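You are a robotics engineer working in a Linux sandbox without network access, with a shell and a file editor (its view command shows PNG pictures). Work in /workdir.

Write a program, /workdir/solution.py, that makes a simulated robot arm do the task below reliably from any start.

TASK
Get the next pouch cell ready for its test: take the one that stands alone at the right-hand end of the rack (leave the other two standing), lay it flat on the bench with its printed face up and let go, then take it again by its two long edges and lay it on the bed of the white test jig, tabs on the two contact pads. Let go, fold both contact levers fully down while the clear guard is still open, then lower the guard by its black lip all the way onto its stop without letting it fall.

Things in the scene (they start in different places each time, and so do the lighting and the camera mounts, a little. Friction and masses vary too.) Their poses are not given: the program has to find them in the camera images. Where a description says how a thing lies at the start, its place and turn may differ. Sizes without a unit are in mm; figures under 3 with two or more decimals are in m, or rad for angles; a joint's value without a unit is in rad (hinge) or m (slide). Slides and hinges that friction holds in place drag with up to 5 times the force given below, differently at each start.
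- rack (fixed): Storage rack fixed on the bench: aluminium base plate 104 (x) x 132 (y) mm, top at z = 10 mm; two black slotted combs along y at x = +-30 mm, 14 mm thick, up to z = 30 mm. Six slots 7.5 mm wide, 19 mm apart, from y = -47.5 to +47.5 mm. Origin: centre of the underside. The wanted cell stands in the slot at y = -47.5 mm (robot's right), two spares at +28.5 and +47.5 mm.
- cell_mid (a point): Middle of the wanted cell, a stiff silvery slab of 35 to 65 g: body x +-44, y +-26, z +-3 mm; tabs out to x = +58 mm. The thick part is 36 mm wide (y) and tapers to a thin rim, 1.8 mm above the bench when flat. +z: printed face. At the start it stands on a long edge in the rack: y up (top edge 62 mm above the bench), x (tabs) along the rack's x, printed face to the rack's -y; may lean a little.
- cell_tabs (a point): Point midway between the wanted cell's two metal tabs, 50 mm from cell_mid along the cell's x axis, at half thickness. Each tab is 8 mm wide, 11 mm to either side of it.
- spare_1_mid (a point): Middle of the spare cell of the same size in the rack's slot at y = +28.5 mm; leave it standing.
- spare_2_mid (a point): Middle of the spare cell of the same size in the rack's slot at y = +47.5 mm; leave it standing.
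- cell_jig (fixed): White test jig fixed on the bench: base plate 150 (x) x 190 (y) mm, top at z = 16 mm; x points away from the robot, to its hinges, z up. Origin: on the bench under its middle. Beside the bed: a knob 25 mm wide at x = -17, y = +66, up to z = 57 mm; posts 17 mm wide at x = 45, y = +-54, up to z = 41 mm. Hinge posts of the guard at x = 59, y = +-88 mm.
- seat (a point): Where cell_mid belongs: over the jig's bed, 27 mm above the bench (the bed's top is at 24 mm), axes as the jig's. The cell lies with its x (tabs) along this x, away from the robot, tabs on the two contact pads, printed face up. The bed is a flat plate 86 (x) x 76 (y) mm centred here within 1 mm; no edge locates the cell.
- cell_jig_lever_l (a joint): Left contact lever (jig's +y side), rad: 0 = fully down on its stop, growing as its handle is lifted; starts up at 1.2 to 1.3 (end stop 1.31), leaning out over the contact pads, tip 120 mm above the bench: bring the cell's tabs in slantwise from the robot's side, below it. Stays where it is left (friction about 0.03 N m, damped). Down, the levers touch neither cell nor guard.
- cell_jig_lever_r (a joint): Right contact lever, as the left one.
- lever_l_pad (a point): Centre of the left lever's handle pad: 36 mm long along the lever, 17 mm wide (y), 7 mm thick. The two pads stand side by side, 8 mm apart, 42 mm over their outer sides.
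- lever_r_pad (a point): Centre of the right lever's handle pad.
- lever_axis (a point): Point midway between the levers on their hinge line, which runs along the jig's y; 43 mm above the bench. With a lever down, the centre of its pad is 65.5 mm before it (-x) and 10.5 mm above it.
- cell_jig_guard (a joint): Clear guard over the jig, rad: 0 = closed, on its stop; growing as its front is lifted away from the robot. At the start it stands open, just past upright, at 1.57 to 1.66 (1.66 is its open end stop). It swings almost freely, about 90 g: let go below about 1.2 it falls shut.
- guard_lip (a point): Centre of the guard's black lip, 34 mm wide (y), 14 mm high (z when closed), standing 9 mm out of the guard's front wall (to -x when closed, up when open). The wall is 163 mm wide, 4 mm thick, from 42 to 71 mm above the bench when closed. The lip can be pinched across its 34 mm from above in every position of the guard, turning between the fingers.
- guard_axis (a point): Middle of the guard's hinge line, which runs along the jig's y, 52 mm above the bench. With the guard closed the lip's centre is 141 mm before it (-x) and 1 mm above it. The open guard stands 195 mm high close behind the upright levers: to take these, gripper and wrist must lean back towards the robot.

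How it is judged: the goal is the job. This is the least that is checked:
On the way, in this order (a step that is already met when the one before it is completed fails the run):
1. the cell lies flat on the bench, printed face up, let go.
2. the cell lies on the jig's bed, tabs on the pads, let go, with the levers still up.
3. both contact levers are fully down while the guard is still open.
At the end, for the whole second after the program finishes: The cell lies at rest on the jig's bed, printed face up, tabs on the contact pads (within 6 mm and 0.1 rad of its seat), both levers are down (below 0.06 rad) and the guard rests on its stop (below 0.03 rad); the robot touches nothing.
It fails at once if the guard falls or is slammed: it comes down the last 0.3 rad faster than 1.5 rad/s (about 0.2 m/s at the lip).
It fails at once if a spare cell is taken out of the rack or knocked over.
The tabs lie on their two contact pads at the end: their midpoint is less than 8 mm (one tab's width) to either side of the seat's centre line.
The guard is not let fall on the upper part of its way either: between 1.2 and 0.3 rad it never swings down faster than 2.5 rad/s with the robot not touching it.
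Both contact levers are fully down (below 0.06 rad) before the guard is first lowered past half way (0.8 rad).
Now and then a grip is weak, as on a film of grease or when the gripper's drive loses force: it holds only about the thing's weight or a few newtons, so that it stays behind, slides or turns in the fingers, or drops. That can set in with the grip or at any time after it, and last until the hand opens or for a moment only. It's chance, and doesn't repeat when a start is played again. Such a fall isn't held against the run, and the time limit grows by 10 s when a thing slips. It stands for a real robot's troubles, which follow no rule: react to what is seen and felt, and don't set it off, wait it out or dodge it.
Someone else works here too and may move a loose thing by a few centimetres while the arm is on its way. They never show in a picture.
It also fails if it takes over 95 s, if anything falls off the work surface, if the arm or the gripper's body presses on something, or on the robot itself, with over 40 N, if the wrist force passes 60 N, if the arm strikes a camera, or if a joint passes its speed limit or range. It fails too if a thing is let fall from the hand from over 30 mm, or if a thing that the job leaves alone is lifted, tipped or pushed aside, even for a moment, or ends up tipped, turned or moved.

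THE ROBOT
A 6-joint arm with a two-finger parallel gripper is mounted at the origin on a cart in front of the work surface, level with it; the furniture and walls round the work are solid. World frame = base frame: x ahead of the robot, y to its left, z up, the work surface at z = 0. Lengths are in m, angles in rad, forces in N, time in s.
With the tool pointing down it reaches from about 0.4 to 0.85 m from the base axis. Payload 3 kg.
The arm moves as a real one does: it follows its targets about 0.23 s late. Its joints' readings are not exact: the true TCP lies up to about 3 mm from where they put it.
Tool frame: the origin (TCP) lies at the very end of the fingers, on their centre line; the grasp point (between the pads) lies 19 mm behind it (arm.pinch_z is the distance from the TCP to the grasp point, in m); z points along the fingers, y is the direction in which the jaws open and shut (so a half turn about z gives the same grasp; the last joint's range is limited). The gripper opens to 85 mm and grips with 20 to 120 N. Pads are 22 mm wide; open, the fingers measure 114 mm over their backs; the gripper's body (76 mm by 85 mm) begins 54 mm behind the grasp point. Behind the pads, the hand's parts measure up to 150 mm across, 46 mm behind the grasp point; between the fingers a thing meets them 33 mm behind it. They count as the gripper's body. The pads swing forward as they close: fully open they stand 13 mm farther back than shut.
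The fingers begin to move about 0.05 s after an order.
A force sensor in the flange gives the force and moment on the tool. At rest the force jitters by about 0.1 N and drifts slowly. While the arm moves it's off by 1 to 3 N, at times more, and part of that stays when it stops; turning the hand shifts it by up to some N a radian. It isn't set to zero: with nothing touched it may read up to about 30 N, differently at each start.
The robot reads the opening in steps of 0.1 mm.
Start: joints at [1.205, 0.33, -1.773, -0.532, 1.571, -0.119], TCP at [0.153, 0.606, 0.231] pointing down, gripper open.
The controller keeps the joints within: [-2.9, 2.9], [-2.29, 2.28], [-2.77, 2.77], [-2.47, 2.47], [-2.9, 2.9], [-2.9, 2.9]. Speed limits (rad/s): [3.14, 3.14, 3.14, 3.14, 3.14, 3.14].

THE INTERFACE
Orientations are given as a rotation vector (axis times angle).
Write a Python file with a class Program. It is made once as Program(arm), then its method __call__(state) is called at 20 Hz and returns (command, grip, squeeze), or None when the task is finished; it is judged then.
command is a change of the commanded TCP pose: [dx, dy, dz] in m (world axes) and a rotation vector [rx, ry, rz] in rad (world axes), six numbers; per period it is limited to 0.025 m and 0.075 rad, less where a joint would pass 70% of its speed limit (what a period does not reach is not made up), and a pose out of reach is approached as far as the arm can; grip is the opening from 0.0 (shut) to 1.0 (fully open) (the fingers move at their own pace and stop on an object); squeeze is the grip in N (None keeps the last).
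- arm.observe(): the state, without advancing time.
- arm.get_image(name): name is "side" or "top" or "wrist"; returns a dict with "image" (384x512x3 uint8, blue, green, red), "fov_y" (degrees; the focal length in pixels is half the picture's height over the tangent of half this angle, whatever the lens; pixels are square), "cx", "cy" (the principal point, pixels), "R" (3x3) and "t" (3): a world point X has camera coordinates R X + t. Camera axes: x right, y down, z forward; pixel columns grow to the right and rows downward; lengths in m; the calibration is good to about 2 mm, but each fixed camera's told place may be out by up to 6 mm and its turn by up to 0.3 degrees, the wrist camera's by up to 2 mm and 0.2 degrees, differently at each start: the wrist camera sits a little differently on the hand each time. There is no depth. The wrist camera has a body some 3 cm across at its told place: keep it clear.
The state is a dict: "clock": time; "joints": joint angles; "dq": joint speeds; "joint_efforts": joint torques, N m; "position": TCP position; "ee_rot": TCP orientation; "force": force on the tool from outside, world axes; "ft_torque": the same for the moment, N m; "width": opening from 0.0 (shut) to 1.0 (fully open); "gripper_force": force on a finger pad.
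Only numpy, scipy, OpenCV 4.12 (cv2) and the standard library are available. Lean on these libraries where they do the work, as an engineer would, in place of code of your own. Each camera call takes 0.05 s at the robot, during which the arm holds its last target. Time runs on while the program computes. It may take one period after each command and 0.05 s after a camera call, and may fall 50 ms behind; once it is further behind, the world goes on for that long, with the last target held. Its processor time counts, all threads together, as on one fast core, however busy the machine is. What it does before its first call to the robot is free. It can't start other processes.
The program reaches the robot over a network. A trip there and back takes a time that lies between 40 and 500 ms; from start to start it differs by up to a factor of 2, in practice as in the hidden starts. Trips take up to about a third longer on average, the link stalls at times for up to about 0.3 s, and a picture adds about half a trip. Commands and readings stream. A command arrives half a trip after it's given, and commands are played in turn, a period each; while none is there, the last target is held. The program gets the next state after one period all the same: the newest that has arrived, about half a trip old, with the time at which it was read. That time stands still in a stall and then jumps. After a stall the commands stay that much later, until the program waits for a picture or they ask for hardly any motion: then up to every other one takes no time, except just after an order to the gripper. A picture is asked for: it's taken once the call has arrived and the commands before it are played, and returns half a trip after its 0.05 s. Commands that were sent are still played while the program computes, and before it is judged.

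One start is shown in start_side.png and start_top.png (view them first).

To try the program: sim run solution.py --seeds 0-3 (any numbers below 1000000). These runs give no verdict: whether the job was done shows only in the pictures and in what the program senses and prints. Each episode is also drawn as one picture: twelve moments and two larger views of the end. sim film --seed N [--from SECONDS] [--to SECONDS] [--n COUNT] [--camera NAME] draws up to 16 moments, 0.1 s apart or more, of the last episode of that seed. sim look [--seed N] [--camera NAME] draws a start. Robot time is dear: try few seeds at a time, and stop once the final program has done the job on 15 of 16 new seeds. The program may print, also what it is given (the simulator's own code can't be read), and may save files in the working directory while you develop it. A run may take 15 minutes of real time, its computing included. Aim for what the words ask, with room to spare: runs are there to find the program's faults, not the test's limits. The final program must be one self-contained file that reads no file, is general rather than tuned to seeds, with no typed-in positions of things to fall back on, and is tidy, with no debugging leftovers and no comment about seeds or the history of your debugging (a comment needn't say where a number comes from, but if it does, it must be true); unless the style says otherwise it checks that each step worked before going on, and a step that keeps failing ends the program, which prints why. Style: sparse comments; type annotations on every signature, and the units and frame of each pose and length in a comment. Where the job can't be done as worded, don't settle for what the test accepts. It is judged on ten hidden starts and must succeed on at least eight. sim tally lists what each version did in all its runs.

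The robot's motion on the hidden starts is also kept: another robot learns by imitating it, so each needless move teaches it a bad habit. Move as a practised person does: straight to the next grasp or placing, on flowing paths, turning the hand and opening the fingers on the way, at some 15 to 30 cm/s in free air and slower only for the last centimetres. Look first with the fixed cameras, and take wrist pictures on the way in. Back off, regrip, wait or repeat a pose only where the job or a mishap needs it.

```bash
cd /workdir; ls -la; sim --help; nproc; python3 -V
```

View /workdir/start_side.png

View /workdir/start_top.png

```text
total 532
drwxr-xr-x  3 agent agent   4096 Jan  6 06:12 .
drwxr-xr-x 23 root  root    4096 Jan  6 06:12 ..
drwxr-xr-x  2 agent agent   4096 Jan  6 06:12 pics
-rw-r--r--  1 agent agent 256868 Jan  1  1970 start_side.png
-rw-r--r--  1 agent agent 271365 Jan  1  1970 start_top.png
usage: sim [-h] {run,look,film,tally} ...

positional arguments:
  {run,look,film,tally}

options:
  -h, --help            show this help message and exit
4
Python 3.13.15
```

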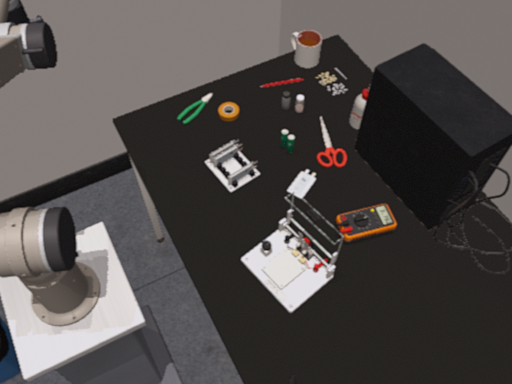

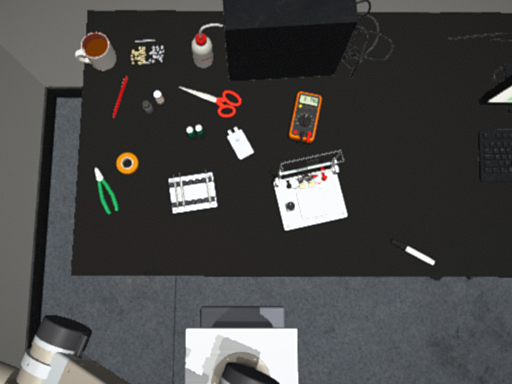

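```bash
cd /workdir; for c in run look film tally; do sim $c --help; done; ls pics; python3 -c "import cv2,scipy,numpy;print(cv2.__version__,scipy.__version__,numpy.__version__)"; pip list 2>/dev/null
```

```text
usage: sim run [-h] [--seeds SEEDS] [--film] program

positional arguments:
  program

options:
  -h, --help     show this help message and exit
  --seeds SEEDS
  --film
usage: sim look [-h] [--seed SEED] [--camera CAMERA]

options:
  -h, --help       show this help message and exit
  --seed SEED
  --camera CAMERA
usage: sim film [-h] [--seed SEED] [--from START] [--to STOP] [--n N]
                [--camera CAMERA]

options:
  -h, --help       show this help message and exit
  --seed SEED
  --from START
  --to STOP
  --n N
  --camera CAMERA
usage: sim tally [-h] [program]

positional arguments:
  program

options:
  -h, --help  show this help message and exit
4.12.0 1.16.1 2.3.5
```

```bash
cd /workdir; for s in 1 2 3; do sim look --seed $s; done; sim look --seed 1 --camera wrist; ls pics
```

```text
picture: /workdir/pics/look_1.png
picture: /workdir/pics/look_2.png
picture: /workdir/pics/look_3.png
picture: /workdir/pics/look_4.png
look_1.png
look_2.png
look_3.png
look_4.png
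```

View /workdir/pics/look_1.png

View /workdir/pics/look_2.png

View /workdir/pics/look_4.png

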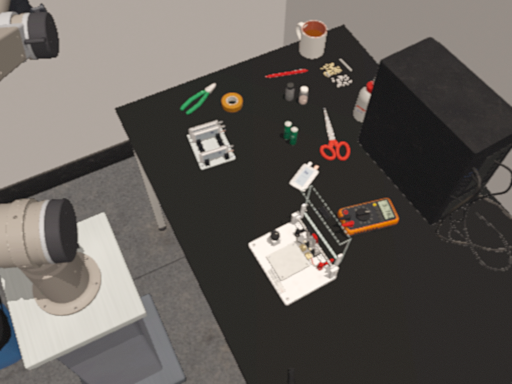

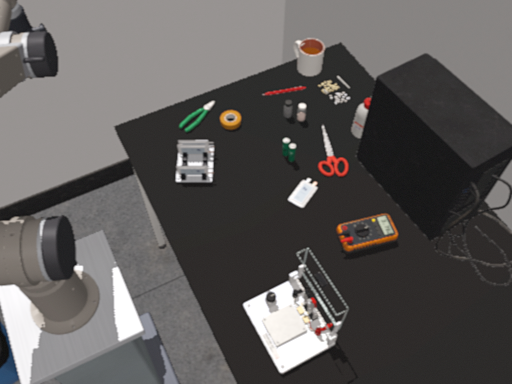

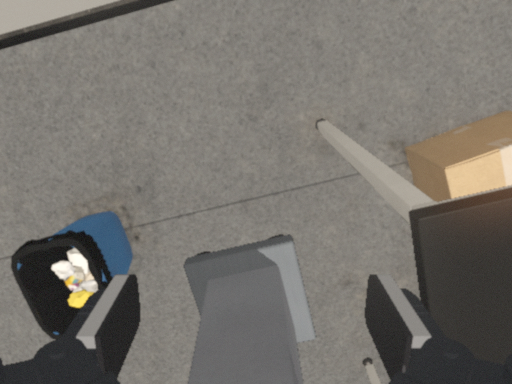

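```bash
cd /workdir; mkdir -p dev data; cat > dev/dump.py <<'E'
import numpy as np, pickle, time, os
class Program:
    def __init__(s, arm):
        s.arm=arm
        print([a for a in dir(arm) if not a.startswith('_')], arm.pinch_z)
        st=arm.observe(); print(st)
        d={n:arm.get_image(n) for n in ('top','side','wrist')}
        d['st']=st
        print(arm.observe()['clock'])
        for n in ('top','side','wrist'):
            c=d[n]; print(n,c['fov_y'],c['cx'],c['cy'],-np.array(c['R']).T@np.array(c['t']),list(c.keys())); print(np.round(c['R'],3))
        k=len([f for f in os.listdir('data') if f.startswith('start')])
        pickle.dump(d,open('data/start_%d.pkl'%(time.time()*1000%1e9),'wb'))
    def __call__(s,state): return None
E
sim run dev/dump.py --seeds 0-7; ls data pics
```

```text
seed 0: ran (1.77 s)
  peaks (forces smoothed over 0.04 s; joint_speed as a share of its limit): {'wrist_N': 0.02, 'joint_speed': 0.0}
  printed:
    ['PlanningError', 'get_image', 'observe', 'pinch_z'] 0.0187
    {'clock': 0.0, 'joints': array([ 1.20497729,  0.33038107, -1.77326842, -0.53166893,  1.57079918,
           -0.11901678]), 'dq': array([ 1.25034657e-03, -1.12645535e-03, -2.63728537e-03, -1.17583393e-03,
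           -1.76271202e-03, -1.83148043e-05]), 'joint_efforts': array([ 1.09099387e-02, -4.93162467e+01,  2.29753988e+01, -5.65413892e+00,
            4.81106430e-04,  5.26600274e-03]), 'position': array([0.15262426, 0.60583531, 0.23073689]), 'ee_rot': array([ 2.47750120e+00,  1.93074100e+00, -1.59464289e-03]), 'force': array([  4.31043309,   7.65366522, -12.77963766]), 'ft_torque': array([ 0.1973746 , -0.25561252, -0.08505818]), 'gripper_force': 0.0, 'width': 0.9998126463700234}
    0.4333
    top 42.73985802569841 247.54879228000186 191.38476588152716 [0.33215862 0.00307579 1.43471684] ['image', 'fov_y', 'cx', 'cy', 'R', 't']
    [[ 0.003 -1.     0.002]
     [-0.99  -0.003 -0.141]
     [ 0.141 -0.002 -0.99 ]]
    side 40.10732571567229 248.0424196568838 192.5757388810968 [ 0.17423176 -0.66351044  1.23019824] ['image', 'fov_y', 'cx', 'cy', 'R', 't']
    [[ 0.881 -0.473 -0.015]
     [-0.403 -0.735 -0.545]
     [ 0.247  0.487 -0.838]]
    wrist 51.747759059421185 249.99678200332434 194.84088719148204 [0.17257029 0.68710101 0.3737562 ] ['image', 'fov_y', 'cx', 'cy', 'R', 't']
    [[ 0.97  -0.244 -0.002]
     [-0.23  -0.919  0.321]
     [-0.08  -0.311 -0.947]]
seed 1: ran (1.82 s)
  peaks (forces smoothed over 0.04 s; joint_speed as a share of its limit): {'wrist_N': 0.02, 'joint_speed': 0.0}
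  printed:
    ['PlanningError', 'get_image', 'observe', 'pinch_z'] 0.0187
    {'clock': 0.0, 'joints': array([ 1.20498515,  0.33038827, -1.77327937, -0.53167675,  1.5708014 ,
           -0.11899601]), 'dq': array([-0.00060025,  0.00017808, -0.00224259, -0.00017344,  0.00338691,
            0.00231671]), 'joint_efforts': array([ 1.37787186e-02, -4.93335942e+01,  2.29819464e+01, -5.65217429e+00,
            1.50997705e-02,  1.22937290e-02]), 'position': array([0.15261803, 0.60583409, 0.23072872]), 'ee_rot': array([ 2.47751094e+00,  1.93072286e+00, -1.61032007e-03]), 'force': array([ 0.96543152, -7.74634763, -3.30754075]), 'ft_torque': array([-0.07309591,  0.03244392, -0.07471446]), 'gripper_force': 0.0, 'width': 0.9998126463700234}
    0.4833
    top 42.73985802569841 247.54879228000186 191.38476588152716 [ 0.33193485 -0.0076148   1.43023308] ['image', 'fov_y', 'cx', 'cy', 'R', 't']
    [[-0.019 -1.     0.004]
     [-0.993  0.019 -0.117]
     [ 0.117 -0.007 -0.993]]
    side 40.10732571567229 248.0424196568838 192.5757388810968 [ 0.19181407 -0.65851883  1.2534008 ] ['image', 'fov_y', 'cx', 'cy', 'R', 't']
    [[ 0.892 -0.452 -0.006]
     [-0.388 -0.76  -0.521]
     [ 0.231  0.467 -0.853]]
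    wrist 51.747759059421185 249.99678200332434 194.84088719148204 [0.17257104 0.6871005  0.37375361] ['image', 'fov_y', 'cx', 'cy', 'R', 't']
    [[ 0.97  -0.244 -0.002]
     [-0.23  -0.919  0.321]
     [-0.08  -0.311 -0.947]]
seed 2: ran (1.82 s)
  peaks (forces smoothed over 0.04 s; joint_speed as a share of its limit): {'wrist_N': 0.02, 'joint_speed': 0.0}
  printed:
    ['PlanningError', 'get_image', 'observe', 'pinch_z'] 0.0187
    {'clock': 0.0, 'joints': array([ 1.20499572,  0.33038854, -1.77327432, -0.53166967,  1.57079285,
           -0.11898971]), 'dq': array([-0.00093397, -0.00149274,  0.00174442,  0.00090349,  0.00209021,
           -0.00198607]), 'joint_efforts': array([ 1.09574630e-02, -4.93452554e+01,  2.29748818e+01, -5.65440265e+00,
            1.68149486e-03, -9.55502493e-03]), 'position': array([0.15261356, 0.60583532, 0.23072946]), 'ee_rot': array([ 2.47750010e+00,  1.93072293e+00, -1.60647027e-03]), 'force': array([ -0.32792119,  -2.58195494, -11.08686615]), 'ft_torque': array([ 0.07852518,  0.15927484, -0.03745237]), 'gripper_force': 0.0, 'width': 0.9998126463700234}
    0.4917
    top 42.73985802569841 247.54879228000186 191.38476588152716 [ 0.31820677 -0.01513937  1.45910206] ['image', 'fov_y', 'cx', 'cy', 'R', 't']
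    [[-0.029 -1.    -0.007]
     [-0.99   0.03  -0.137]
     [ 0.137  0.003 -0.991]]
    side 40.10732571567229 248.0424196568838 192.5757388810968 [ 0.19689314 -0.66357149  1.24848788] ['image', 'fov_y', 'cx', 'cy', 'R', 't']
    [[ 0.893 -0.451 -0.01 ]
     [-0.379 -0.739 -0.557]
     [ 0.244  0.501 -0.83 ]]
    wrist 51.747759059421185 249.99678200332434 194.84088719148204 [0.17257117 0.68710473 0.37374867] ['image', 'fov_y', 'cx', 'cy', 'R', 't']
    [[ 0.97  -0.244 -0.002]
     [-0.23  -0.919  0.321]
     [-0.08  -0.311 -0.947]]
seed 3: ran (1.75 s)
  peaks (forces smoothed over 0.04 s; joint_speed as a share of its limit): {'wrist_N': 0.02, 'joint_speed': 0.0}
  printed:
    ['PlanningError', 'get_image', 'observe', 'pinch_z'] 0.0187
    {'clock': 0.0, 'joints': array([ 1.2049881 ,  0.33038712, -1.77328217, -0.53167056,  1.57081196,
           -0.11900014]), 'dq': array([-1.37468145e-03,  1.04343266e-03,  3.35506885e-04,  1.43619280e-03,
           -5.99898039e-05, -1.35762746e-03]), 'joint_efforts': array([-1.14860118e-04, -4.93648473e+01,  2.29719015e+01, -5.63956089e+00,
            7.92416917e-03, -1.92277991e-03]), 'position': array([0.15261313, 0.60583312, 0.23072659]), 'ee_rot': array([ 2.47750804e+00,  1.93073471e+00, -1.62944291e-03]), 'force': array([3.74935075, 0.28972321, 0.94548193]), 'ft_torque': array([-6.44376144e-05, -4.95827991e-02, -1.86609522e-02]), 'gripper_force': 0.0, 'width': 0.9998126463700234}
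    0.4167
    top 42.73985802569841 247.54879228000186 191.38476588152716 [ 0.33345708 -0.01556549  1.45401896] ['image', 'fov_y', 'cx', 'cy', 'R', 't']
    [[-0.012 -1.    -0.004]
     [-0.992  0.013 -0.124]
     [ 0.124  0.003 -0.992]]
    side 40.10732571567229 248.0424196568838 192.5757388810968 [ 0.17384575 -0.66602821  1.24518438] ['image', 'fov_y', 'cx', 'cy', 'R', 't']
    [[ 0.901 -0.434  0.018]
     [-0.354 -0.757 -0.55 ]
     [ 0.252  0.489 -0.835]]
    wrist 51.747759059421185 249.99678200332434 194.84088719148204 [0.17257023 0.68710218 0.37375485] ['image', 'fov_y', 'cx', 'cy', 'R', 't']
    [[ 0.97  -0.244 -0.002]
     [-0.23  -0.919  0.321]
     [-0.08  -0.311 -0.947]]
seed 4: ran (1.69 s)
  peaks (forces smoothed over 0.04 s; joint_speed as a share of its limit): {'wrist_N': 0.02, 'joint_speed': 0.0}
  printed:
    ['PlanningError', 'get_image', 'observe', 'pinch_z'] 0.0187
    {'clock': 0.0, 'joints': array([ 1.204987  ,  0.3303886 , -1.77327654, -0.53166426,  1.57080303,
           -0.11900068]), 'dq': array([-0.00038034,  0.00034004, -0.00071854, -0.00125659, -0.00076648,
            0.00061826]), 'joint_efforts': array([ 8.65035474e-03, -4.93555197e+01,  2.29718422e+01, -5.64915648e+00,
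           -1.01494625e-02, -7.26491527e-03]), 'position': array([0.15261594, 0.60583286, 0.23072705]), 'ee_rot': array([ 2.47750168e+00,  1.93072863e+00, -1.62507673e-03]), 'force': array([-9.67695476, -1.08663157, -2.76775642]), 'ft_torque': array([-0.00179441,  0.30293764, -0.0905794 ]), 'gripper_force': 0.0, 'width': 0.9998126463700234}
    0.3667
    top 42.73985802569841 247.54879228000186 191.38476588152716 [ 0.33412492 -0.00940808  1.42683082] ['image', 'fov_y', 'cx', 'cy', 'R', 't']
    [[-0.033 -0.999  0.004]
     [-0.989  0.032 -0.143]
     [ 0.143 -0.009 -0.99 ]]
    side 40.10732571567229 248.0424196568838 192.5757388810968 [ 0.1808312  -0.65724844  1.25396289] ['image', 'fov_y', 'cx', 'cy', 'R', 't']
    [[ 0.89  -0.456  0.01 ]
     [-0.379 -0.752 -0.539]
     [ 0.253  0.476 -0.842]]
    wrist 51.747759059421185 249.99678200332434 194.84088719148204 [0.17257157 0.68709882 0.37375367] ['image', 'fov_y', 'cx', 'cy', 'R', 't']
    [[ 0.97  -0.244 -0.002]
     [-0.23  -0.919  0.321]
     [-0.08  -0.311 -0.947]]
seed 5: ran (1.82 s)
  peaks (forces smoothed over 0.04 s; joint_speed as a share of its limit): {'wrist_N': 0.02, 'joint_speed': 0.0}
  printed:
    ['PlanningError', 'get_image', 'observe', 'pinch_z'] 0.0187
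    {'clock': 0.0, 'joints': array([ 1.20498869,  0.33038027, -1.77327858, -0.53168253,  1.57080453,
           -0.11901055]), 'dq': array([ 6.39313145e-04,  2.53064505e-03, -1.26203543e-03, -2.45058140e-03,
            1.29345433e-03, -6.03911819e-05]), 'joint_efforts': array([ 9.95890415e-03, -4.93797659e+01,  2.29585918e+01, -5.64305907e+00,
           -1.37000873e-02,  6.13332467e-03]), 'position': array([0.15261593, 0.60583673, 0.23073542]), 'ee_rot': array([ 2.47750155e+00,  1.93075155e+00, -1.59327762e-03]), 'force': array([ 1.48892379, -8.90673554, -1.83644894]), 'ft_torque': array([-0.53676505, -0.1670497 ,  0.35916269]), 'gripper_force': 0.0, 'width': 0.9998126463700234}
    0.5
    top 42.73985802569841 247.54879228000186 191.38476588152716 [ 0.30854404 -0.00922355  1.45683902] ['image', 'fov_y', 'cx', 'cy', 'R', 't']
    [[-0.02  -1.     0.001]
     [-0.989  0.019 -0.149]
     [ 0.149 -0.004 -0.989]]
    side 40.10732571567229 248.0424196568838 192.5757388810968 [ 0.2027699  -0.66871283  1.23928103] ['image', 'fov_y', 'cx', 'cy', 'R', 't']
    [[ 0.908 -0.42  -0.012]
     [-0.356 -0.754 -0.552]
     [ 0.223  0.505 -0.834]]
    wrist 51.747759059421185 249.99678200332434 194.84088719148204 [0.17257039 0.68710529 0.37375082] ['image', 'fov_y', 'cx', 'cy', 'R', 't']
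    [[ 0.97  -0.244 -0.002]
     [-0.23  -0.919  0.321]
     [-0.08  -0.311 -0.947]]
seed 6: ran (1.71 s)
  peaks (forces smoothed over 0.04 s; joint_speed as a share of its limit): {'wrist_N': 0.02, 'joint_speed': 0.0}
  printed:
    ['PlanningError', 'get_image', 'observe', 'pinch_z'] 0.0187
    {'clock': 0.0, 'joints': array([ 1.20497659,  0.33037898, -1.77327887, -0.53167393,  1.57079024,
           -0.11899106]), 'dq': array([-0.00153456,  0.0020136 ,  0.00023979, -0.00146789, -0.00038866,
            0.00081791]), 'joint_efforts': array([ 4.53667741e-03, -4.93569160e+01,  2.29740066e+01, -5.63675914e+00,
            1.43422392e-02,  5.88987842e-03]), 'position': array([0.15262557, 0.60583185, 0.23073409]), 'ee_rot': array([ 2.47751929e+00,  1.93070250e+00, -1.59189476e-03]), 'force': array([-3.73466522, 10.385378  ,  1.10391441]), 'ft_torque': array([0.27864573, 0.07582549, 0.12833727]), 'gripper_force': 0.0, 'width': 0.9998126463700234}
    0.3833
    top 42.73985802569841 247.54879228000186 191.38476588152716 [ 0.3163241  -0.0279472   1.45773717] ['image', 'fov_y', 'cx', 'cy', 'R', 't']
    [[ 0.024 -1.    -0.002]
     [-0.991 -0.023 -0.134]
     [ 0.134  0.005 -0.991]]
    side 40.10732571567229 248.0424196568838 192.5757388810968 [ 0.17707963 -0.66857095  1.25441777] ['image', 'fov_y', 'cx', 'cy', 'R', 't']
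    [[ 0.9   -0.437  0.005]
     [-0.361 -0.751 -0.553]
     [ 0.245  0.496 -0.833]]
    wrist 51.747759059421185 249.99678200332434 194.84088719148204 [0.17257104 0.68710057 0.37375411] ['image', 'fov_y', 'cx', 'cy', 'R', 't']
    [[ 0.97  -0.244 -0.002]
     [-0.23  -0.919  0.321]
     [-0.08  -0.311 -0.947]]
seed 7: ran (1.79 s)
  peaks (forces smoothed over 0.04 s; joint_speed as a share of its limit): {'wrist_N': 0.02, 'joint_speed': 0.0}
  printed:
    ['PlanningError', 'get_image', 'observe', 'pinch_z'] 0.0187
    {'clock': 0.0, 'joints': array([ 1.20497947,  0.33038887, -1.77328054, -0.53168555,  1.5708031 ,
           -0.119008  ]), 'dq': array([-0.001155  , -0.00019257,  0.00018404,  0.00017894,  0.00268768,
           -0.00156521]), 'joint_efforts': array([ 8.30684641e-03, -4.93420007e+01,  2.29632839e+01, -5.62414286e+00,
           -8.45517489e-03, -1.84232210e-02]), 'position': array([0.15262166, 0.60583478, 0.23072981]), 'ee_rot': array([ 2.47750887e+00,  1.93073383e+00, -1.60225198e-03]), 'force': array([ 2.22212745, -7.25626096,  0.72844209]), 'ft_torque': array([-0.14472782, -0.05098131,  0.00498112]), 'gripper_force': 0.0, 'width': 0.9998126463700234}
    0.4583
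    top 42.73985802569841 247.54879228000186 191.38476588152716 [3.33254817e-01 1.31081653e-03 1.42695426e+00] ['image', 'fov_y', 'cx', 'cy', 'R', 't']
    [[-0.016 -1.     0.025]
     [-0.992  0.012 -0.124]
     [ 0.124 -0.027 -0.992]]
    side 40.10732571567229 248.0424196568838 192.5757388810968 [ 0.17603146 -0.68252623  1.22445557] ['image', 'fov_y', 'cx', 'cy', 'R', 't']
    [[ 0.906 -0.423  0.012]
     [-0.344 -0.753 -0.561]
     [ 0.247  0.505 -0.827]]
    wrist 51.747759059421185 249.99678200332434 194.84088719148204 [0.17257255 0.68709754 0.37375212] ['image', 'fov_y', 'cx', 'cy', 'R', 't']
    [[ 0.97  -0.244 -0.002]
     [-0.23  -0.919  0.321]
     [-0.08  -0.311 -0.947]]
8 run
data:
start_216016354.pkl
start_216016695.pkl
start_216016836.pkl
start_216017117.pkl
start_216023124.pkl
start_216023539.pkl
start_216023746.pkl
start_216025279.pkl

pics:
look_1.png
look_2.png
look_3.png
look_4.png
```

```bash
cd /workdir; cat > dev/v0.py <<'E'
import pickle,glob,numpy as np,cv2
from scipy.spatial.transform import Rotation as Ro
rows=[]
def ortho(c,z,x0=.3,x1=.8,y0=-.45,y1=.4,res=.0017):
    f=192/np.tan(np.radians(c['fov_y'])/2)
    X,Y=np.meshgrid(np.arange(x1,x0,-res),np.arange(y1,y0,-res),indexing='ij')
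    P=np.stack([X,Y,np.full_like(X,z)],-1)@np.array(c['R']).T+c['t']
    return cv2.remap(c['image'],(f*P[...,0]/P[...,2]+c['cx']).astype('f4'),(f*P[...,1]/P[...,2]+c['cy']).astype('f4'),cv2.INTER_CUBIC)
ims=[]
for f in sorted(glob.glob('data/start*')):
    d=pickle.load(open(f,'rb')); ims.append(ortho(d['top'],.015))
cv2.imwrite('pics/a.png',np.vstack([np.hstack(ims[i:i+2]) for i in range(0,8,2)]))
st=d['st'];R=Ro.from_rotvec(st['ee_rot']).as_matrix();c=d['wrist']
print(R); print(R.T@(-c['R'].T@c['t']-st['position'])); print(R.T@c['R'].T)
E
python3 dev/v0.py
```

View /workdir/pics/a.png

```text
[[ 2.44310515e-01  9.69696956e-01 -4.31114676e-04]
 [ 9.69696336e-01 -2.44310851e-01 -1.10652870e-03]
 [-1.17832350e-03 -1.47713725e-04 -9.99999295e-01]]
[ 0.08350588 -0.00052818 -0.14312073]
[[ 4.59772529e-04 -9.47329665e-01 -3.20259731e-01]
 [ 9.99998331e-01  1.00180840e-03 -1.52773203e-03]
 [ 1.76810476e-03 -3.20258494e-01  9.47328544e-01]]
```

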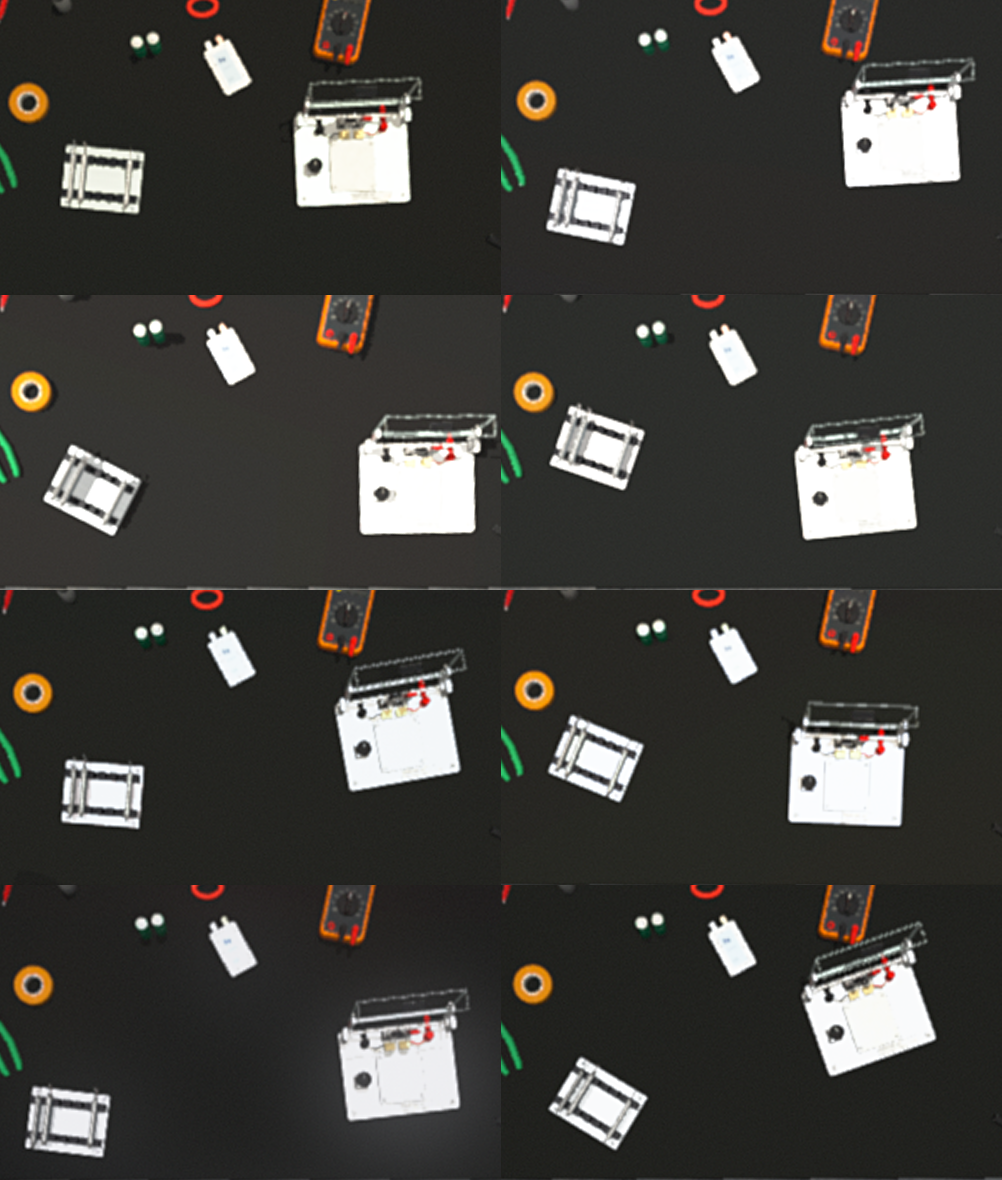

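```bash
cd /workdir; cat > dev/base.py <<'E'
import numpy as np, cv2, pickle, time
from scipy.spatial.transform import Rotation as Ro
DOWN=Ro.from_matrix(np.diag([1.,-1,-1]))
def rot(p): return Ro.from_euler('ZYX',[p[3],-p[4],-p[5]])*DOWN
def unrot(r):
    e=(r*DOWN.inv()).as_euler('ZYX'); return np.array([e[0],-e[1],-e[2]])
def proj(c,P):
    f=192/np.tan(np.radians(c['fov_y'])/2); Q=P@np.array(c['R']).T+c['t']
    return Q[...,:2]/Q[...,2:]*f+[c['cx'],c['cy']]
def coarse(c,size,z,res=.003):
    X,Y=np.meshgrid(np.arange(.3,.85,res),np.arange(-.55,.5,res),indexing='ij')
    uv=proj(c,np.stack([X,Y,np.full_like(X,z)],-1)).astype('f4')
    g=cv2.remap(c['image'].min(2),uv[...,0],uv[...,1],cv2.INTER_LINEAR)
    g=np.clip((g.astype('f4')-70)/70,0,1)
    n=int(np.hypot(*size)/2/res)+5
    a,b=np.meshgrid(np.arange(-n,n+1)*res,np.arange(-n,n+1)*res,indexing='ij'); best=(-9,)
    for yaw in np.arange(-.78,.79,.03):
        u=a*np.cos(yaw)+b*np.sin(yaw);v=-a*np.sin(yaw)+b*np.cos(yaw)
        d=np.maximum(abs(u)-size[0]/2,abs(v)-size[1]/2)
        i=(d<0)&(d>-.012);o=(d>0)&(d<.012)
        T=(i/i.sum()-o/o.sum()).astype('f4')
        r=cv2.matchTemplate(np.pad(g,n),T,cv2.TM_CCORR);k=np.unravel_index(r.argmax(),r.shape)
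        if r[k]>best[0]:best=(r[k],X[k],Y[k],yaw)
    return np.array(best)
E
cat > dev/explore.py <<'E'
exec(open('dev/base.py').read())
class Program:
    def __init__(s,arm):
        s.arm=arm; s.log=[]; s.pics=[]; s.st=arm.observe(); s.g=s.run()
        s.p=np.r_[s.st['position'],unrot(Ro.from_rotvec(s.st['ee_rot'])),1.]
    def __call__(s,st):
        s.st=st; s.log.append((st,s.p.copy()))
        r=next(s.g,None)
        if r is None: pickle.dump((s.log,s.pics),open('data/explore.pkl','wb'))
        return r
    def go(s,q,T,w=8):
        a=s.p.copy();q=np.array(q,float);n=int(T*20)
        for i in range(1,n+w+1):
            u=min(1,i/n);u=u*u*(3-2*u);p=a+(q-a)*u
            c=np.r_[p[:3]-s.p[:3],(rot(p)*rot(s.p).inv()).as_rotvec()];s.p=p
            yield c,p[6],40
    def pic(s,n='wrist'):
        c=s.arm.get_image(n);s.pics.append((n,c,s.st));return c
    def run(s):
        c=s.pic('top');s.pic('side');s.pic()
        r=coarse(c,(.104,.132),.01)[1:];j=coarse(c,(.15,.19),.016)[1:];print(r,j)
        def at(f,x,y,z,lean=0,roll=0,g=1,dy=0):
            return [f[0]+x*np.cos(f[2])-y*np.sin(f[2]),f[1]+x*np.sin(f[2])+y*np.cos(f[2]),z,f[2]+dy,lean,roll,g]
        yield from s.go(at(r,0,-.0475,.16),2.5);s.pic()
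        yield from s.go(at(r,0,-.0475,.09,g=.45),.8);s.pic()
        m=np.r_[(r[:2]+j[:2])/2,0]
        yield from s.go(at(m,0,0,.14,roll=.85,g=.07),2);s.pic();s.pic('side');s.pic('top')
        yield from s.go(at(j,-.06,0,.17,lean=.35,g=.6),2.5);s.pic();s.pic('side')
        yield from s.go(at(j,-.07,0,.09,lean=.35,g=.6),1);s.pic();s.pic('side')
        yield from s.go(at(j,-.04,0,.13,lean=.65,g=.8),1);s.pic();s.pic('side')
        yield from s.go(at(j,-.07,0,.2,lean=1.0,g=.8),1);s.pic();s.pic('side')
        yield from s.go(at(j,0,0,.26,lean=.2,g=.8),2);s.pic();s.pic('side')
E
sim run dev/explore.py --seeds 1
cat > dev/sheet.py <<'E'
import pickle,sys,cv2,numpy as np
log,pics=pickle.load(open(sys.argv[1],'rb'))[:2]
ims=[c['image'] for n,c,st in pics if n in sys.argv[2]]
ims=[cv2.putText(i.copy(),str(k),(5,20),0,.7,(0,255,255),2) for k,i in enumerate(ims)]
while len(ims)%3: ims.append(ims[0]*0)
cv2.imwrite(sys.argv[3],np.vstack([np.hstack(ims[i:i+3]) for i in range(0,len(ims),3)]))
E
python3 dev/sheet.py data/explore.pkl wrist pics/a.png;python3 dev/sheet.py data/explore.pkl side,top pics/b.png
```

View /workdir/pics/a.png

View /workdir/pics/b.png

```text
seed 1: ran (20.52 s, 0.1 s of it while the program computed)
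  peaks (forces smoothed over 0.04 s; joint_speed as a share of its limit): {'wrist_N': 1.14, 'joint_speed': 0.46}
  printed:
    [ 0.498  0.227 -0.09 ] [ 0.531 -0.199  0.03 ]
seed 1 drawn, picture: /workdir/pics/film_9_1.png
1 run
```

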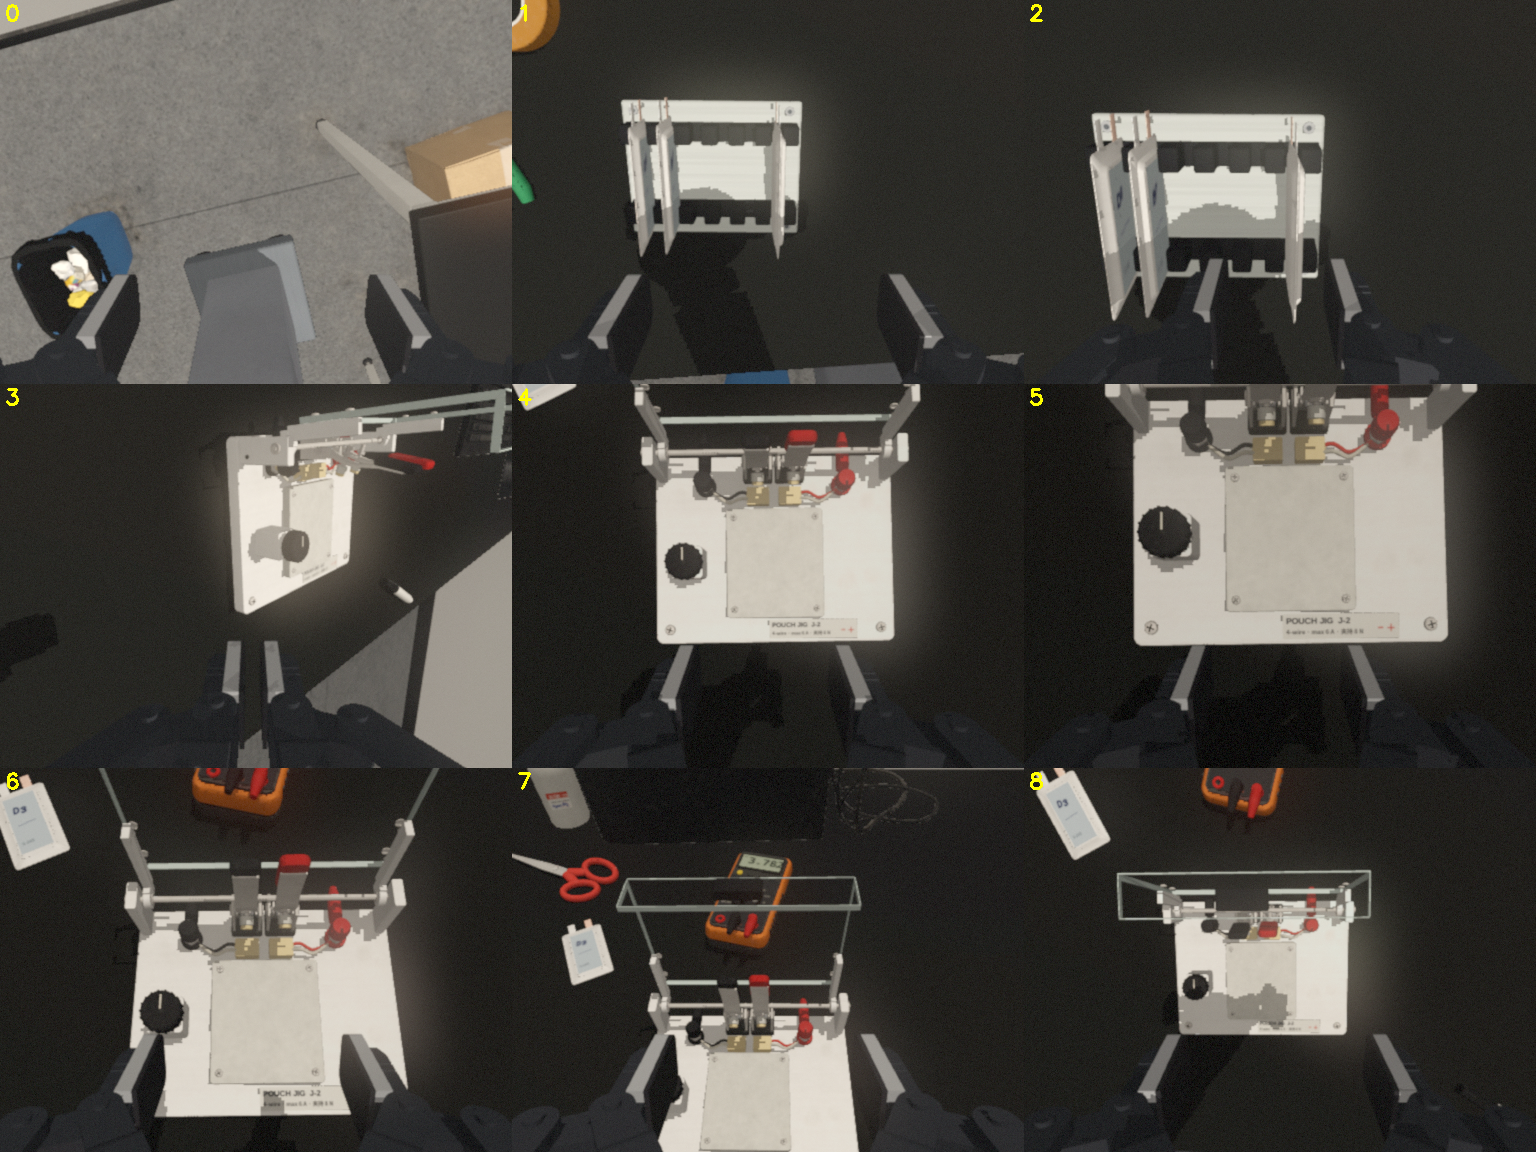

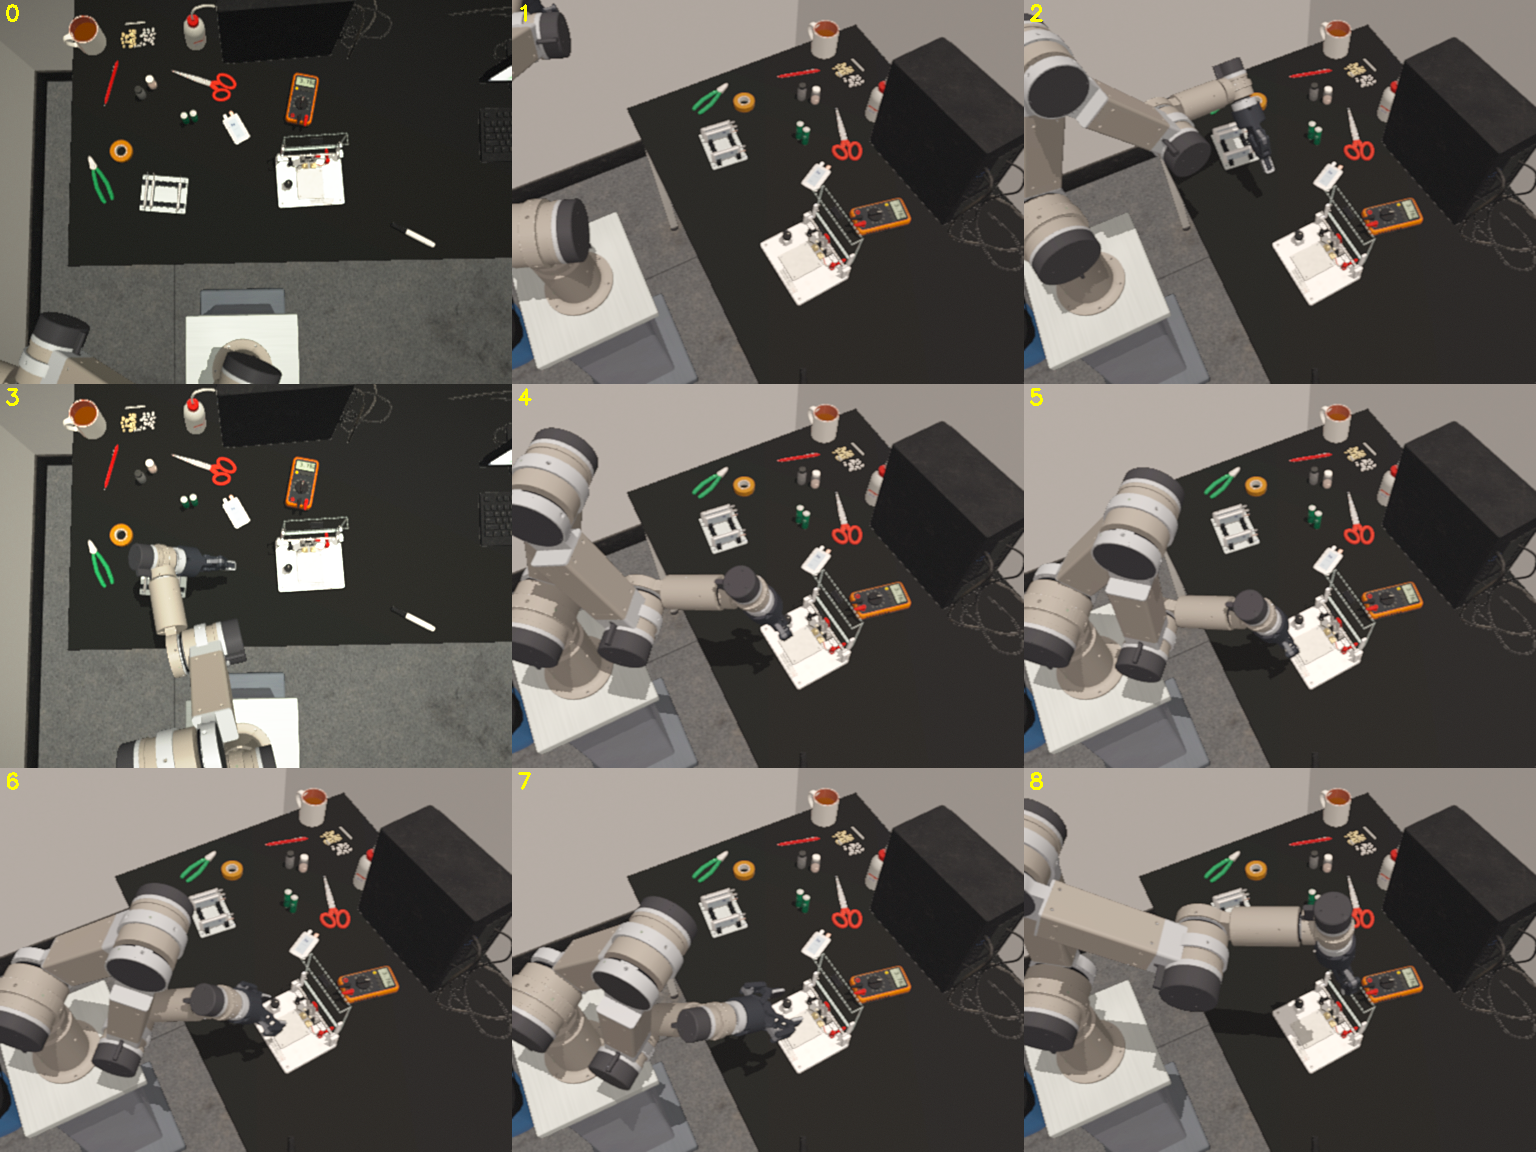

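```bash
cd /workdir; cat > dev/kin.py <<'E'
exec(open('dev/base.py').read())
from scipy.optimize import least_squares
def fk(q,p):
    d1,a2,a3,d4,d5,d6=p
    R1=Ro.from_euler('z',q[0]).as_matrix()
    Ry=lambda a:Ro.from_euler('y',a).as_matrix()
    Rz=lambda a:Ro.from_euler('z',a).as_matrix()
    A=R1@Ry(SG[0]*q[1]);B=A@Ry(SG[1]*q[2]);C=B@Ry(SG[2]*q[3]);D=C@Rz(SG[3]*q[4])
    p1=np.array([0,0,d1]);p2=p1+A[:,2]*a2;p3=p2+B[:,2]*a3;p4=p3+R1[:,1]*d4;p5=p4+C[:,2]*d5
    z=D[:,1]*SG[4]
    return p5+z*d6,z,(p1,p2,p3,p4,p5)
if __name__=='__main__':
    log,pics=pickle.load(open('data/explore.pkl','rb'))
    Q=np.array([l[0]['joints'] for l in log])[::6];P=np.array([l[0]['position'] for l in log])[::6];Z=np.array([Ro.from_rotvec(l[0]['ee_rot']).as_matrix()[:,2] for l in log])[::6]
    import itertools
    for SG in itertools.product([1,-1],repeat=5):
        r=least_squares(lambda p:np.concatenate([np.r_[fk(q,p)[0]-x,fk(q,p)[1]-z] for q,x,z in zip(Q,P,Z)]),[.1,.4,.4,.1,.2,.3],max_nfev=4)
        if r.cost<.1:print(SG,r.x,r.cost)
    np.set_printoptions(precision=3,suppress=True,linewidth=200)
    for n,c,st in pics:
        if n=='wrist':print(st['clock'],st['joints'],st['position'],st['force'])
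    for st,p in log[40:75]:print(round(st['clock'],3),st['position'],p[:3],st['force'],st['width'],p[6])
E
python3 dev/kin.py
```

```text
(1, -1, 1, 1, -1) [0.27552 0.3619  0.31484 0.07419 0.23202 0.2269 ] 3.005365063101984e-19
0.0 [ 1.205  0.33  -1.773 -0.532  1.571 -0.119] [0.153 0.606 0.231] [ 0.965 -7.746 -3.308]
3.475 [ 0.21   0.233 -2.205 -0.868  1.571  0.297] [0.493 0.181 0.161] [-3.01  -6.576 -2.951]
4.8583 [ 0.208  0.439 -2.26  -1.131  1.571  0.298] [0.495 0.18  0.093] [-2.818 -7.201 -2.511]
7.4333 [ 0.209  0.408 -2.157 -0.767  0.748  0.309] [0.514 0.015 0.141] [-3.45  -3.953 -2.013]
10.8583 [-0.643  0.324 -2.503 -1.535  1.784 -0.642] [ 0.471 -0.2    0.17 ] [-3.105 -6.424 -4.098]
12.6083 [-0.659  0.686 -2.533 -1.926  1.791 -0.659] [ 0.462 -0.202  0.092] [-3.871 -6.782 -3.38 ]
14.3417 [-0.706  0.898 -2.515 -2.351  1.988 -0.627] [ 0.49  -0.199  0.129] [-5.134 -7.523 -5.277]
16.0833 [-0.884  0.824 -2.538 -2.464  2.3   -0.663] [ 0.481 -0.231  0.226] [-4.078 -8.183 -6.532]
18.8417 [-0.57   0.14  -1.912 -0.608  1.694 -0.595] [ 0.55  -0.232  0.294] [-3.66  -7.783 -3.345]
2.575 [0.408 0.291 0.183] [0.458 0.224 0.167] [-2.679 -6.107 -3.742] 0.9998126463700234 1.0
2.625 [0.417 0.28  0.181] [0.465 0.216 0.166] [-2.804 -6.671 -2.052] 0.9998126463700234 1.0
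2.683 [0.426 0.267 0.179] [0.47  0.209 0.165] [-2.57  -8.28  -2.505] 0.9998126463700234 1.0
2.725 [0.432 0.258 0.176] [0.476 0.202 0.164] [-2.83  -8.65  -3.003] 0.9998126463700234 1.0
2.783 [0.439 0.246 0.173] [0.48  0.197 0.163] [-2.574 -6.48  -2.042] 0.9998126463700234 1.0
2.825 [0.444 0.238 0.171] [0.484 0.192 0.162] [-3.198 -7.63  -3.153] 0.9998126463700234 1.0
2.883 [0.452 0.228 0.169] [0.488 0.187 0.161] [-4.055 -7.203 -3.156] 0.9998126463700234 1.0
2.933 [0.458 0.22  0.168] [0.49  0.184 0.161] [-3.856 -7.13  -2.122] 0.9998126463700234 1.0
2.983 [0.464 0.213 0.167] [0.492 0.182 0.16 ] [-3.829 -7.326 -3.778] 0.9998126463700234 1.0
3.025 [0.468 0.208 0.166] [0.493 0.18  0.16 ] [-2.668 -7.663 -2.918] 0.9998126463700234 1.0
3.083 [0.474 0.201 0.165] [0.494 0.18  0.16 ] [-3.767 -7.473 -4.01 ] 0.9998126463700234 1.0
3.133 [0.479 0.196 0.164] [0.494 0.18  0.16 ] [-3.817 -6.936 -2.459] 0.9998126463700234 1.0
3.167 [0.482 0.193 0.163] [0.494 0.18  0.16 ] [-3.606 -7.325 -3.259] 0.9998126463700234 1.0
3.225 [0.486 0.188 0.162] [0.494 0.18  0.16 ] [-2.567 -6.689 -3.803] 0.9998126463700234 1.0
3.283 [0.488 0.185 0.162] [0.494 0.18  0.16 ] [-2.923 -7.111 -3.478] 0.9998126463700234 1.0
3.333 [0.49  0.183 0.161] [0.494 0.18  0.16 ] [-4.315 -6.769 -3.84 ] 0.9998126463700234 1.0
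3.375 [0.491 0.182 0.161] [0.494 0.18  0.16 ] [-3.715 -6.569 -3.326] 0.9998126463700234 1.0
3.417 [0.492 0.182 0.161] [0.494 0.18  0.16 ] [-3.159 -6.324 -2.923] 0.9998126463700234 1.0
3.475 [0.493 0.181 0.161] [0.494 0.18  0.16 ] [-3.01  -6.576 -2.951] 0.9998126463700234 1.0
3.717 [0.494 0.18  0.161] [0.494 0.18  0.159] [-3.417 -6.477 -3.946] 0.9998126463700234 0.9938232421875
3.758 [0.494 0.18  0.161] [0.494 0.18  0.157] [-3.353 -6.281 -4.425] 0.9998126463700234 0.9763671875
3.808 [0.494 0.18  0.161] [0.494 0.18  0.154] [-3.71  -5.958 -4.381] 0.9973770491803277 0.9492431640625
3.858 [0.494 0.18  0.161] [0.494 0.18  0.149] [-3.405 -5.902 -4.208] 0.9876346604215455 0.9140625
3.917 [0.494 0.18  0.16 ] [0.494 0.18  0.144] [-3.72  -5.987 -3.73 ] 0.9608430913348944 0.8724365234375
3.967 [0.494 0.18  0.16 ] [0.494 0.18  0.138] [-3.689 -6.575 -3.733] 0.9328337236533957 0.8259765625
4.017 [0.495 0.18  0.159] [0.494 0.18  0.132] [-4.256 -6.56  -3.373] 0.8987353629976581 0.7762939453125
4.067 [0.497 0.181 0.158] [0.494 0.18  0.125] [-3.122 -5.948 -3.227] 0.8573302107728336 0.725
4.108 [0.497 0.181 0.155] [0.494 0.18  0.118] [-2.138 -6.552 -2.739] 0.8220140515222482 0.6737060546875
4.142 [0.497 0.181 0.152] [0.494 0.18  0.112] [-3.46  -6.168 -2.506] 0.7830444964871194 0.6240234375
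4.192 [0.497 0.181 0.148] [0.494 0.18  0.106] [-3.643 -7.876 -3.16 ] 0.7318969555035127 0.5775634765625
4.267 [0.497 0.181 0.139] [0.494 0.18  0.101] [-3.244 -6.987 -2.788] 0.6588290398126463 0.5359375
4.317 [0.497 0.181 0.134] [0.494 0.18  0.096] [-3.038 -7.287 -2.969] 0.6088992974238875 0.5007568359375
4.367 [0.497 0.181 0.128] [0.494 0.18  0.093] [-3.092 -7.442 -2.149] 0.5626229508196721 0.4736328125
4.408 [0.497 0.181 0.123] [0.494 0.18  0.091] [-3.553 -6.808 -2.154] 0.5309601873536299 0.4561767578125
4.458 [0.497 0.181 0.117] [0.494 0.18  0.09 ] [-3.338 -7.262 -2.483] 0.4956440281030444 0.44999999999999996
```

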